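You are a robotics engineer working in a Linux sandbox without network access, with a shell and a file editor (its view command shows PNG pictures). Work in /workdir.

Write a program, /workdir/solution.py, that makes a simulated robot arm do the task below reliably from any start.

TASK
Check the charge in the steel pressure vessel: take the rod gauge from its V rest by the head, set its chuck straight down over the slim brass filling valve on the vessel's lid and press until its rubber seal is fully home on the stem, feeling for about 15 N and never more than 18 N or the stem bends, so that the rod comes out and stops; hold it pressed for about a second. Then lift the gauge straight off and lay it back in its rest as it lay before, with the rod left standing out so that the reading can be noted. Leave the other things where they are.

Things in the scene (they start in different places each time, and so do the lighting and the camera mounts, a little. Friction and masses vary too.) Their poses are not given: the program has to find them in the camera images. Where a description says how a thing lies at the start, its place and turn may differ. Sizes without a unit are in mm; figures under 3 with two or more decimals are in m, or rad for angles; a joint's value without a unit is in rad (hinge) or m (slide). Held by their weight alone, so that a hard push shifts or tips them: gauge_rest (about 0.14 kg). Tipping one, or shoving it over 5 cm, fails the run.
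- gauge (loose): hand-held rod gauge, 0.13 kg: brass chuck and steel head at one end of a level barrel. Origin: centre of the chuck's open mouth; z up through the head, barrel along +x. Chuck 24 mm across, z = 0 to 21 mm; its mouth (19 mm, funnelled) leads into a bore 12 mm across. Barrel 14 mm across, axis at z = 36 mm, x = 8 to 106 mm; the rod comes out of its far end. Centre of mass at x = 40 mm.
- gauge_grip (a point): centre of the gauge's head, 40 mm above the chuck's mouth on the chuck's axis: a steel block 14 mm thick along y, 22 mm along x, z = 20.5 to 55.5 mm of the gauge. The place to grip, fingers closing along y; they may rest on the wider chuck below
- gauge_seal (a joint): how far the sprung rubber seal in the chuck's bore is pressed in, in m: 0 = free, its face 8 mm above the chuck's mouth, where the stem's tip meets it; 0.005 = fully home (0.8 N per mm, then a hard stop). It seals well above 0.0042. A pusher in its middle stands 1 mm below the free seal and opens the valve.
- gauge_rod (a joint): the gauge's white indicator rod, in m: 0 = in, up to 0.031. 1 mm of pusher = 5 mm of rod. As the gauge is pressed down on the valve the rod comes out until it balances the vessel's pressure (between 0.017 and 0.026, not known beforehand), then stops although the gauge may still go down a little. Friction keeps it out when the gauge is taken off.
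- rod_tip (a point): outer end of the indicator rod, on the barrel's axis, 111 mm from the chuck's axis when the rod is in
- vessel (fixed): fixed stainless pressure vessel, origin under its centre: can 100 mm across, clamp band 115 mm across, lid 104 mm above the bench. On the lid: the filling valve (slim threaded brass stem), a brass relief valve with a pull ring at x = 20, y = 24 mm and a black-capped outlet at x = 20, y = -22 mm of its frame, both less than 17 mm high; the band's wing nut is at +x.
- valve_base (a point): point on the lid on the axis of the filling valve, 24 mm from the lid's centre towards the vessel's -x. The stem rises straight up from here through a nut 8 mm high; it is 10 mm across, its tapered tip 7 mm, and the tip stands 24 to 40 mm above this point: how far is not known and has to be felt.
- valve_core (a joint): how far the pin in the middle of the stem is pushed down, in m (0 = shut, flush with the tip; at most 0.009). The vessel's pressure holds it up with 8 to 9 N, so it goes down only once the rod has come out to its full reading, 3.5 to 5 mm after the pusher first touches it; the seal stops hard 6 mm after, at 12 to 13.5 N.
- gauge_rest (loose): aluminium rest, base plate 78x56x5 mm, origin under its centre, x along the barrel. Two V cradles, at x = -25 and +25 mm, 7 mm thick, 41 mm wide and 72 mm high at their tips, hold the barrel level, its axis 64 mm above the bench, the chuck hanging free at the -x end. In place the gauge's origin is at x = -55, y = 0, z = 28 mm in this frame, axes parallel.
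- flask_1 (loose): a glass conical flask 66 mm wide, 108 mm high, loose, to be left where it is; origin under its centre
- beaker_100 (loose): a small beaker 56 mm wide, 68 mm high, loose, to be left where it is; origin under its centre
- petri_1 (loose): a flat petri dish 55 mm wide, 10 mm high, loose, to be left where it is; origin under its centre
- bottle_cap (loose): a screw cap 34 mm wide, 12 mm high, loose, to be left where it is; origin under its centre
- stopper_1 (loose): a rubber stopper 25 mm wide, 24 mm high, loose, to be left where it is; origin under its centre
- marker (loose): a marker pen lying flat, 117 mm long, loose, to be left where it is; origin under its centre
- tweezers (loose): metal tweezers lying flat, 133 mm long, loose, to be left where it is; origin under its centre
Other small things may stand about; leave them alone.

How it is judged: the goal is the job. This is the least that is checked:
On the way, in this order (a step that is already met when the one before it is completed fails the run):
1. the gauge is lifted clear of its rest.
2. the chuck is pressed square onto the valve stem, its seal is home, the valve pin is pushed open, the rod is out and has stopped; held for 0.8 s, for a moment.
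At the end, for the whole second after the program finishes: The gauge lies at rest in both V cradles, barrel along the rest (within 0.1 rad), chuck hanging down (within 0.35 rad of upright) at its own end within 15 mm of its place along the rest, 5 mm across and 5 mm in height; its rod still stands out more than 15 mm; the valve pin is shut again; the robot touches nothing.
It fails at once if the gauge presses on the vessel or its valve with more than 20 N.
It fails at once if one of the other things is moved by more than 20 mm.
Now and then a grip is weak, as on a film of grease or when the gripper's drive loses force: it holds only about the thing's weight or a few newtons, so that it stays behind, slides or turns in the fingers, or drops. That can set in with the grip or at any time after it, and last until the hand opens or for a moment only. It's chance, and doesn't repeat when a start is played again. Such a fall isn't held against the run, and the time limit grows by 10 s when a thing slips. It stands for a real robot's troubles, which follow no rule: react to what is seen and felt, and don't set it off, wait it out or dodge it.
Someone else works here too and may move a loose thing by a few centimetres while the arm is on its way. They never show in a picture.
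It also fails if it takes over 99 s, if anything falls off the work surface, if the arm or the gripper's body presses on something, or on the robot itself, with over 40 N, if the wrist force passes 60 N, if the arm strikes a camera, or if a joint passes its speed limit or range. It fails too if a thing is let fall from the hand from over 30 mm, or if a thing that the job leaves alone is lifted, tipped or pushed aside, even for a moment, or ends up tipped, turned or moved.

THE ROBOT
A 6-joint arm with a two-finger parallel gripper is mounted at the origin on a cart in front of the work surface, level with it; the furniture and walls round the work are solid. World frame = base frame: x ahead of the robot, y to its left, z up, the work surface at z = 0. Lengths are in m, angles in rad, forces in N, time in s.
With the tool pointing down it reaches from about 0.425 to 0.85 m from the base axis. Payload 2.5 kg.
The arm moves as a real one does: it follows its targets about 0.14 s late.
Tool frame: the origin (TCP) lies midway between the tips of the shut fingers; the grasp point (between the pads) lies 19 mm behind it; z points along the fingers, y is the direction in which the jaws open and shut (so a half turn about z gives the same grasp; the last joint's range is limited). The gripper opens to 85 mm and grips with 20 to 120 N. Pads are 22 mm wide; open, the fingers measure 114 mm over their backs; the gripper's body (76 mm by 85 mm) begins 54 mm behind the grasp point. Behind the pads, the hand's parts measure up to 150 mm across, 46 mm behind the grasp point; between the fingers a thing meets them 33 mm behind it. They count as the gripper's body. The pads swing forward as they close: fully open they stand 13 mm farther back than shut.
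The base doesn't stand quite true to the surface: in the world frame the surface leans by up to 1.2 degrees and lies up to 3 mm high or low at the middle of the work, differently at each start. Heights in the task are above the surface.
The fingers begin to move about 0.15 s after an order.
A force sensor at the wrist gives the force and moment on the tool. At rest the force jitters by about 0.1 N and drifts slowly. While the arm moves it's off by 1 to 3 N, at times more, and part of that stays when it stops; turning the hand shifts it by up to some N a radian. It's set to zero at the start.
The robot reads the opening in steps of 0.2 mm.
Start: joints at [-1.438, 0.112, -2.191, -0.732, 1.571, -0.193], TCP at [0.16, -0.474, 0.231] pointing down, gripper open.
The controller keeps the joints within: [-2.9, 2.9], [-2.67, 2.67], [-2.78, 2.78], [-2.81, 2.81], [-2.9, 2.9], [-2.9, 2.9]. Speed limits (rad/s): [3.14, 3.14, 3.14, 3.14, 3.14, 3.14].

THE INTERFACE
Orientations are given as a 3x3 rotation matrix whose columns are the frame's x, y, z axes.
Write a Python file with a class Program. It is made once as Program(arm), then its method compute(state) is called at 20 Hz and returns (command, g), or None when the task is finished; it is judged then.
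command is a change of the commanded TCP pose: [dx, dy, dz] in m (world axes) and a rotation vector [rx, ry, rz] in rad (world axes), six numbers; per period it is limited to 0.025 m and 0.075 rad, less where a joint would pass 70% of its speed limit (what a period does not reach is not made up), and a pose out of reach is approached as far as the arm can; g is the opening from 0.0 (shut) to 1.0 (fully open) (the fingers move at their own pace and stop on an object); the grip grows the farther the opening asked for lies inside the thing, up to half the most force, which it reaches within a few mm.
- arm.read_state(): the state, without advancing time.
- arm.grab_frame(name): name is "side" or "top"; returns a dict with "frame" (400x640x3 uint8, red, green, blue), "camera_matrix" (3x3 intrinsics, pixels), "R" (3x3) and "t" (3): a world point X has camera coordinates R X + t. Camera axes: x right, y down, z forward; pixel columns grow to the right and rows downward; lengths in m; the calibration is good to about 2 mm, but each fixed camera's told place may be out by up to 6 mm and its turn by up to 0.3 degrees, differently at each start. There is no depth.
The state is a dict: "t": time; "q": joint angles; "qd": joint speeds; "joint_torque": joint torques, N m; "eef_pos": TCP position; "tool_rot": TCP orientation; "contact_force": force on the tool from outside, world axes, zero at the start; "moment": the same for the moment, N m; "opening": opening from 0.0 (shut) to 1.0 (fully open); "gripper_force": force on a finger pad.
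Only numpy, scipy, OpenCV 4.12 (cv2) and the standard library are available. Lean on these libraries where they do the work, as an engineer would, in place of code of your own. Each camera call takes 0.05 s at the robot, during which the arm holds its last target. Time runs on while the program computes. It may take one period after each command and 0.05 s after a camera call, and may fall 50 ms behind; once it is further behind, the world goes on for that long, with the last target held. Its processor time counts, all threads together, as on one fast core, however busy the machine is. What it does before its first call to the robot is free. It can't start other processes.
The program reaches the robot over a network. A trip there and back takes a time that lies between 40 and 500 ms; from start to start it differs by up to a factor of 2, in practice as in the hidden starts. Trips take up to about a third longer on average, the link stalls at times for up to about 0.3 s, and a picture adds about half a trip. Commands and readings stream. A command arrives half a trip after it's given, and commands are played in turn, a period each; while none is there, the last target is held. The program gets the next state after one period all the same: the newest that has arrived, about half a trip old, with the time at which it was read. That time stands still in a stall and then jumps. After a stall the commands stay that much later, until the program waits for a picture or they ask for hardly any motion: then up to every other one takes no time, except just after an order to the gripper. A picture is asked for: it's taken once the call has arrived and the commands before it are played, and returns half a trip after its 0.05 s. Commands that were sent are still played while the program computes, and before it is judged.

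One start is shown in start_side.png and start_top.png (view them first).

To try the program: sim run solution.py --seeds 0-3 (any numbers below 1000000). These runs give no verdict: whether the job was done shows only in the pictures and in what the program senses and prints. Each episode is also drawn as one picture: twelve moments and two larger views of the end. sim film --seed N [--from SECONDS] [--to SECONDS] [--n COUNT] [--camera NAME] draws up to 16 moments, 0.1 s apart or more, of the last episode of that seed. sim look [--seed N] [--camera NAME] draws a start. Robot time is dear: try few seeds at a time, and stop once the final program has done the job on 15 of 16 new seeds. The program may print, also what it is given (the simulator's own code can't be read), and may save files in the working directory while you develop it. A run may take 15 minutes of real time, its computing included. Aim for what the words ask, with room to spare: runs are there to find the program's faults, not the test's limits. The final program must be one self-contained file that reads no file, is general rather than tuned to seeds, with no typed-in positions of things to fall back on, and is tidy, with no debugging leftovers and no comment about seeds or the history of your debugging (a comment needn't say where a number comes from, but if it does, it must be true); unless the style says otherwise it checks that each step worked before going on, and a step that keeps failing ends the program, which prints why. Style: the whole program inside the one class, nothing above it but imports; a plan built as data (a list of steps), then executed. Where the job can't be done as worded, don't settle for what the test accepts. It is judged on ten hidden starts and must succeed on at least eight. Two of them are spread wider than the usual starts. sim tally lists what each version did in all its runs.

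View /workdir/start_side.png

View /workdir/start_top.png

```bash
cd /workdir; ls -la; sim --help; sim run --help; sim look --help; sim film --help; nproc; python3 -V
```

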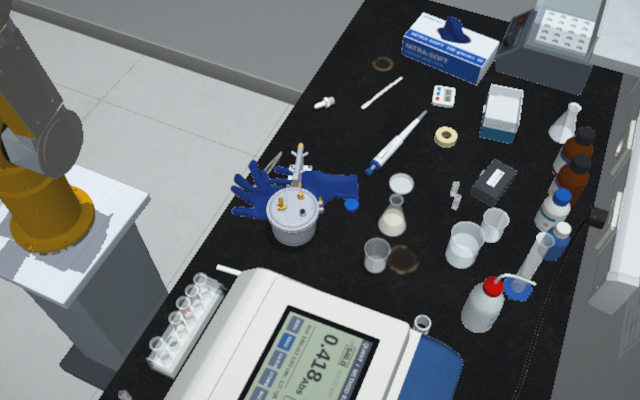

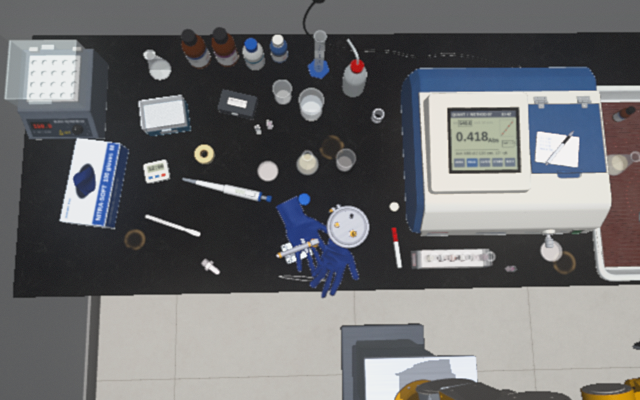

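```text
total 728
drwxr-xr-x  3 agent agent   4096 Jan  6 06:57 .
drwxr-xr-x 23 root  root    4096 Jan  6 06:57 ..
drwxr-xr-x  2 agent agent   4096 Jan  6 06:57 pics
-rw-r--r--  1 agent agent 390490 Jan  1  1970 start_side.png
-rw-r--r--  1 agent agent 339022 Jan  1  1970 start_top.png
usage: sim [-h] {run,look,film,tally} ...

positional arguments:
  {run,look,film,tally}

options:
  -h, --help            show this help message and exit
usage: sim run [-h] [--seeds SEEDS] [--film] program

positional arguments:
  program

options:
  -h, --help     show this help message and exit
  --seeds SEEDS
  --film
usage: sim look [-h] [--seed SEED] [--camera CAMERA]

options:
  -h, --help       show this help message and exit
  --seed SEED
  --camera CAMERA
usage: sim film [-h] [--seed SEED] [--from START] [--to STOP] [--n N]
                [--camera CAMERA]

options:
  -h, --help       show this help message and exit
  --seed SEED
  --from START
  --to STOP
  --n N
  --camera CAMERA
4
Python 3.13.15
```

```bash
cd /workdir; python3 -c "
import cv2
a=cv2.imread('start_side.png');b=cv2.imread('start_top.png')
print(a.shape,b.shape)
A=cv2.resize(a[130:260,230:360],None,fx=6,fy=6,interpolation=cv2.INTER_CUBIC)
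B=cv2.resize(b[180:310,255:385],None,fx=6,fy=6,interpolation=cv2.INTER_CUBIC)
cv2.imwrite('/tmp/z.png',cv2.hconcat([A,B]))
"; sim look --seed 1; sim look --seed 2 --camera top; ls pics; sim tally; pip list 2>/dev/null
```

View /tmp/z.png

```text
(400, 640, 3) (400, 640, 3)
picture: /workdir/pics/look_1.png
picture: /workdir/pics/look_2.png
look_1.png
look_2.png
no runs yet
```

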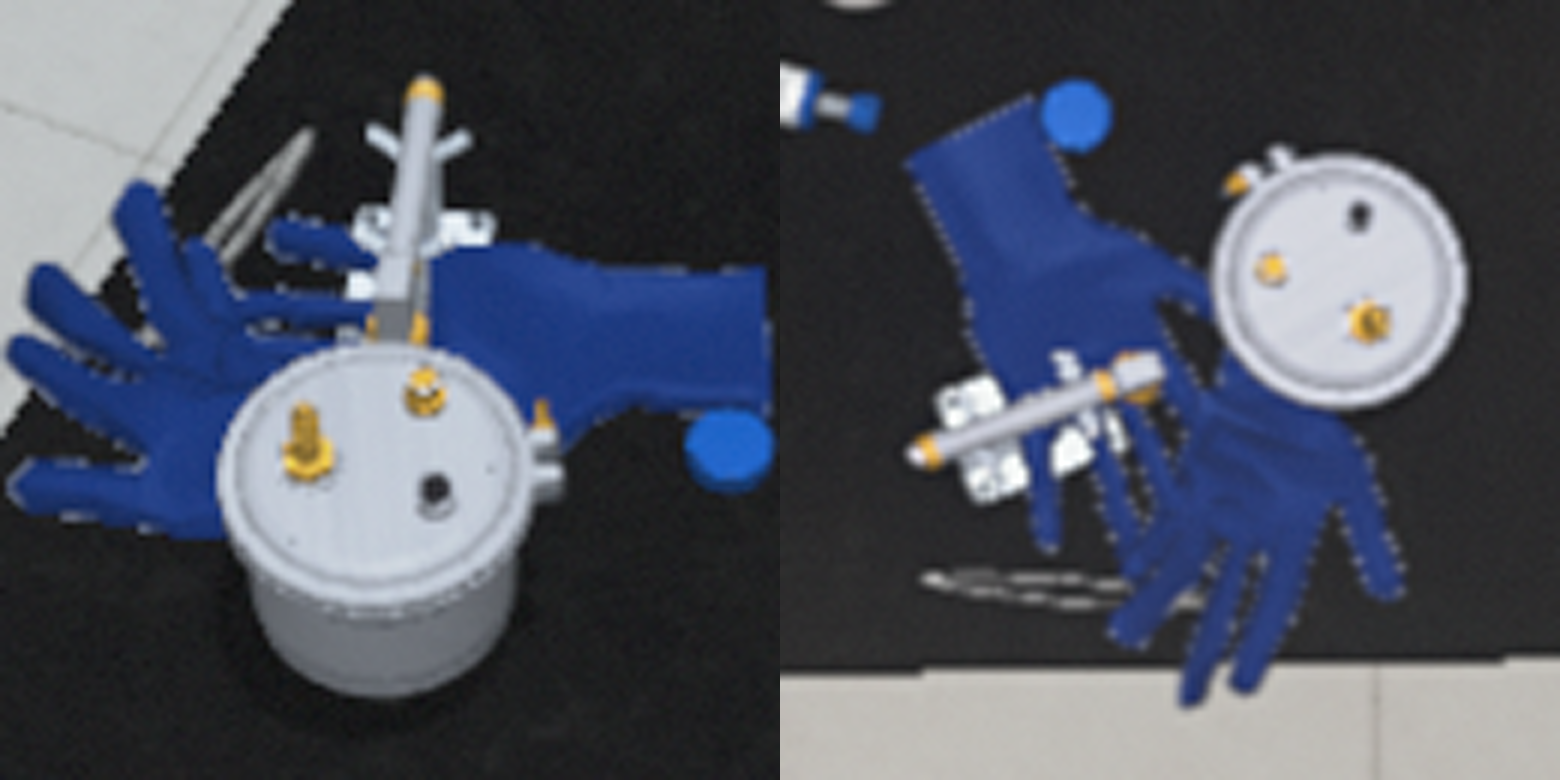

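View /workdir/pics/look_1.png

View /workdir/pics/look_2.png

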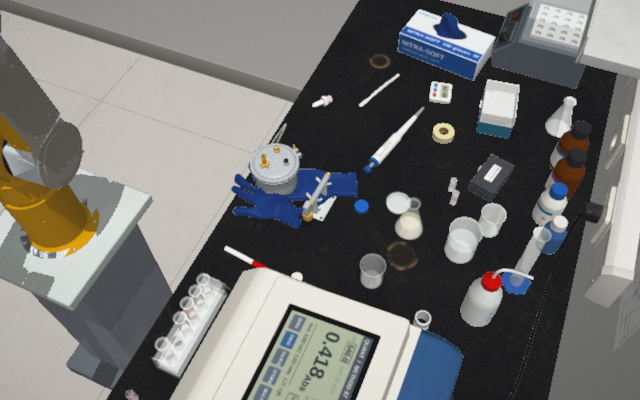

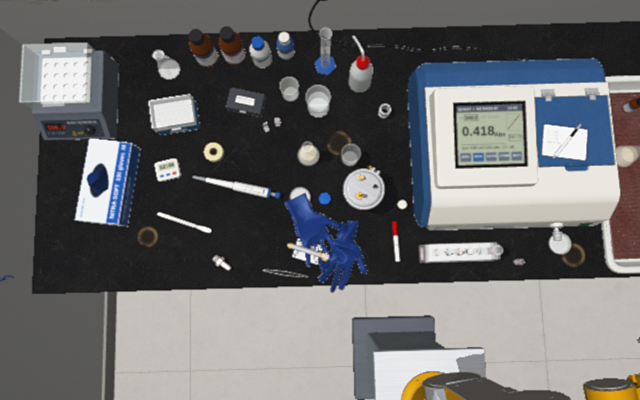

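```bash
mkdir -p /workdir/dev/data; cd /workdir; cat > dev/cap.py <<'E'
import numpy as np, time, pickle, os
class Program:
    def __init__(s, arm):
        s.arm=arm; s.n=0
    def compute(s, st):
        s.n+=1
        if s.n==1:
            d={'st':st}
            for c in ('top','side'):
                d[c]=[s.arm.grab_frame(c) for _ in range(2)]
                print(c, s.arm.read_state()['t'])
            k=len([f for f in os.listdir('/workdir/dev/data') if f.startswith('cap')])
            import zlib
            name='/workdir/dev/data/cap_%08x.pkl'%zlib.crc32(d['top'][0]['t'].tobytes() if hasattr(d['top'][0]['t'],'tobytes') else str(d['top'][0]['t']).encode())
            pickle.dump(d,open(name,'wb')); print(name)
            np.set_printoptions(precision=4,suppress=True)
            for c in ('top','side'):
                f=d[c][0]; print(c,np.array(f['camera_matrix']).ravel(), -np.array(f['R']).T@f['t'], np.array(f['R'])[2])
            print(st)
        if s.n>3: return None
        print(st['t'])
        return np.zeros(6),1.0
E
time sim run dev/cap.py --seeds 0-3; ls dev/data pics
```

```text
seed 0: ran (3.19 s)
  peaks (forces smoothed over 0.04 s; joint_speed as a share of its limit): {'wrist_N': 0.02, 'joint_speed': 0.0}
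  printed:
    top 0.7
    side 1.5
    /workdir/dev/data/cap_792de56d.pkl
    top [477.122    0.     320.3706   0.     477.122  204.5169   0.       0.
       1.    ] [0.4138 0.3014 1.402 ] [ 0.1337  0.0093 -0.991 ]
    side [587.2104   0.     326.8768   0.     587.2104 192.1243   0.       0.
       1.    ] [ 0.8621 -0.4379  1.1453] [-0.2257  0.5554 -0.8004]
    {'t': 0.0, 'q': array([-1.4375,  0.1115, -2.191 , -0.7271,  1.5708, -0.1925]), 'qd': array([ 0.0014, -0.0005, -0.0012, -0.0014, -0.0015, -0.0004]), 'joint_torque': array([ -0.1296, -29.9865,  22.4958,  -5.8899,  -0.0027,   0.0122]), 'eef_pos': array([ 0.1599, -0.4726,  0.2302]), 'tool_rot': array([[ 0.3201, -0.9474, -0.0006],
           [-0.9474, -0.3201,  0.0046],
           [-0.0046, -0.0009, -1.    ]]), 'contact_force': array([0., 0., 0.]), 'moment': array([-0.0001, -0.0008,  0.0005]), 'gripper_force': 0.0, 'opening': 0.9992740046838406}
    0.0
    1.55
    1.6
seed 1: ran (2.73 s)
  peaks (forces smoothed over 0.04 s; joint_speed as a share of its limit): {'wrist_N': 0.29, 'joint_speed': 0.0}
  printed:
    top 0.5083
    side 1.1167
    /workdir/dev/data/cap_38bc5f1d.pkl
    top [477.122    0.     320.3706   0.     477.122  204.5169   0.       0.
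       1.    ] [0.4362 0.3078 1.3971] [ 0.0931 -0.0077 -0.9956]
    side [587.2104   0.     326.8768   0.     587.2104 192.1243   0.       0.
       1.    ] [ 0.8987 -0.4188  1.1696] [-0.2455  0.5233 -0.816 ]
    {'t': 0.0, 'q': array([-1.4376,  0.1165, -2.1982, -0.7272,  1.5707, -0.1925]), 'qd': array([-0.0003, -0.0037,  0.0048, -0.0044,  0.0026,  0.0016]), 'joint_torque': array([  0.4419, -25.6639,  19.8083,  -5.7655,   0.0501,   0.0285]), 'eef_pos': array([ 0.1593, -0.4691,  0.2246]), 'tool_rot': array([[ 0.3199, -0.9474, -0.0023],
           [-0.9473, -0.3199,  0.0165],
           [-0.0163, -0.0031, -0.9999]]), 'contact_force': array([0., 0., 0.]), 'moment': array([0.0089, 0.0059, 0.0033]), 'gripper_force': 0.0, 'opening': 0.9992740046838406}
    0.0
    1.1583
    1.2083
seed 2: ran (2.89 s)
  peaks (forces smoothed over 0.04 s; joint_speed as a share of its limit): {'wrist_N': 0.3, 'joint_speed': 0.0}
  printed:
    top 0.575
    side 1.2333
    /workdir/dev/data/cap_f6bdf01f.pkl
    top [477.122    0.     320.3706   0.     477.122  204.5169   0.       0.
       1.    ] [0.3944 0.279  1.4222] [ 0.1338  0.0165 -0.9909]
    side [587.2104   0.     326.8768   0.     587.2104 192.1243   0.       0.
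       1.    ] [ 0.8803 -0.4413  1.1594] [-0.2184  0.568  -0.7935]
    {'t': 0.0, 'q': array([-1.4374,  0.1164, -2.1983, -0.7272,  1.5708, -0.1925]), 'qd': array([-0.0005, -0.0053,  0.0081, -0.0051,  0.0008, -0.0021]), 'joint_torque': array([ -0.2622, -25.3263,  20.0042,  -5.7895,  -0.0045,  -0.022 ]), 'eef_pos': array([ 0.1595, -0.4691,  0.2246]), 'tool_rot': array([[ 0.3201, -0.9474, -0.0022],
           [-0.9472, -0.3201,  0.0166],
           [-0.0164, -0.0032, -0.9999]]), 'contact_force': array([0., 0., 0.]), 'moment': array([-0.0001,  0.0013,  0.001 ]), 'gripper_force': 0.0, 'opening': 0.9992740046838406}
    0.0
    1.3
    1.35
seed 3: ran (2.74 s)
  peaks (forces smoothed over 0.04 s; joint_speed as a share of its limit): {'wrist_N': 0.3, 'joint_speed': 0.0}
  printed:
    top 0.5167
    side 1.125
    /workdir/dev/data/cap_26156daa.pkl
    top [477.122    0.     320.3706   0.     477.122  204.5169   0.       0.
       1.    ] [0.3865 0.2902 1.4125] [ 0.1367  0.0083 -0.9906]
    side [587.2104   0.     326.8768   0.     587.2104 192.1243   0.       0.
       1.    ] [ 0.8382 -0.4343  1.1646] [-0.1898  0.554  -0.8106]
    {'t': 0.0, 'q': array([-1.4374,  0.1165, -2.1982, -0.7272,  1.5709, -0.1925]), 'qd': array([-0.0009, -0.0032,  0.0069, -0.0041, -0.0003, -0.0015]), 'joint_torque': array([ -0.7178, -25.6689,  19.8472,  -5.744 ,  -0.0067,  -0.0044]), 'eef_pos': array([ 0.1595, -0.4691,  0.2246]), 'tool_rot': array([[ 0.3202, -0.9474, -0.0021],
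           [-0.9472, -0.3202,  0.0166],
           [-0.0164, -0.0033, -0.9999]]), 'contact_force': array([0., 0., 0.]), 'moment': array([-0.007 ,  0.0011,  0.0053]), 'gripper_force': 0.0, 'opening': 0.9992740046838406}
    0.0
    1.1667
    1.2167
seed 0 drawn, picture: /workdir/pics/film_4_0.png
seed 1 drawn, picture: /workdir/pics/film_4_1.png
seed 2 drawn, picture: /workdir/pics/film_4_2.png
seed 3 drawn, picture: /workdir/pics/film_4_3.png
4 run
dev/data:
cap_26156daa.pkl
cap_38bc5f1d.pkl
cap_792de56d.pkl
cap_f6bdf01f.pkl

pics:
film_4_0.png
film_4_1.png
film_4_2.png
film_4_3.png
look_1.png
look_2.png

real	0m49.032s
user	0m0.036s
sys	0m0.036s
```

```bash
cd /workdir; for s in $(seq 4 19); do for c in top side; do sim look --seed $s --camera $c >/dev/null; mv pics/look_$s.png dev/data/look_${c}_$s.png; done; done; python3 -c "
import cv2,numpy as np
T=[cv2.resize(cv2.imread(f'dev/data/look_top_{s}.png')[130:310,230:430],None,fx=2,fy=2,interpolation=cv2.INTER_CUBIC) for s in range(4,20)]
S=[cv2.resize(cv2.imread(f'dev/data/look_side_{s}.png')[120:300,220:420],None,fx=2,fy=2,interpolation=cv2.INTER_CUBIC) for s in range(4,20)]
for n,L in (('T',T),('S',S)):
  cv2.imwrite(f'/tmp/{n}.png',np.vstack([np.hstack(L[i*4:i*4+4]) for i in range(4)]))
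"
```

View /tmp/T.png

View /tmp/S.png

View /workdir/pics/film_4_0.png

```text
mv: cannot stat 'pics/look_4.png': No such file or directory
mv: cannot stat 'pics/look_5.png': No such file or directory
mv: cannot stat 'pics/look_6.png': No such file or directory
mv: cannot stat 'pics/look_7.png': No such file or directory
mv: cannot stat 'pics/look_8.png': No such file or directory
mv: cannot stat 'pics/look_9.png': No such file or directory
mv: cannot stat 'pics/look_10.png': No such file or directory
mv: cannot stat 'pics/look_11.png': No such file or directory
mv: cannot stat 'pics/look_12.png': No such file or directory
mv: cannot stat 'pics/look_13.png': No such file or directory
mv: cannot stat 'pics/look_14.png': No such file or directory
mv: cannot stat 'pics/look_15.png': No such file or directory
mv: cannot stat 'pics/look_16.png': No such file or directory
mv: cannot stat 'pics/look_17.png': No such file or directory
mv: cannot stat 'pics/look_18.png': No such file or directory
mv: cannot stat 'pics/look_19.png': No such file or directory
[ WARN:0@0.018] global loadsave.cpp:275 findDecoder imread_('dev/data/look_top_4.png'): can't open/read file: check file path/integrity
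Traceback (most recent call last):
  File "<string>", line 3, in <module>
    T=[cv2.resize(cv2.imread(f'dev/data/look_top_{s}.png')[130:310,230:430],None,fx=2,fy=2,interpolation=cv2.INTER_CUBIC) for s in range(4,20)]
                  ~~~~~~~~~~~~~~~~~~~~~~~~~~~~~~~~~~~~~~~~^^^^^^^^^^^^^^^^^
TypeError: 'NoneType' object is not subscriptable
```

```text
The path /tmp/T.png does not exist. Please provide a valid path.
```

```text
The path /tmp/S.png does not exist. Please provide a valid path.
```

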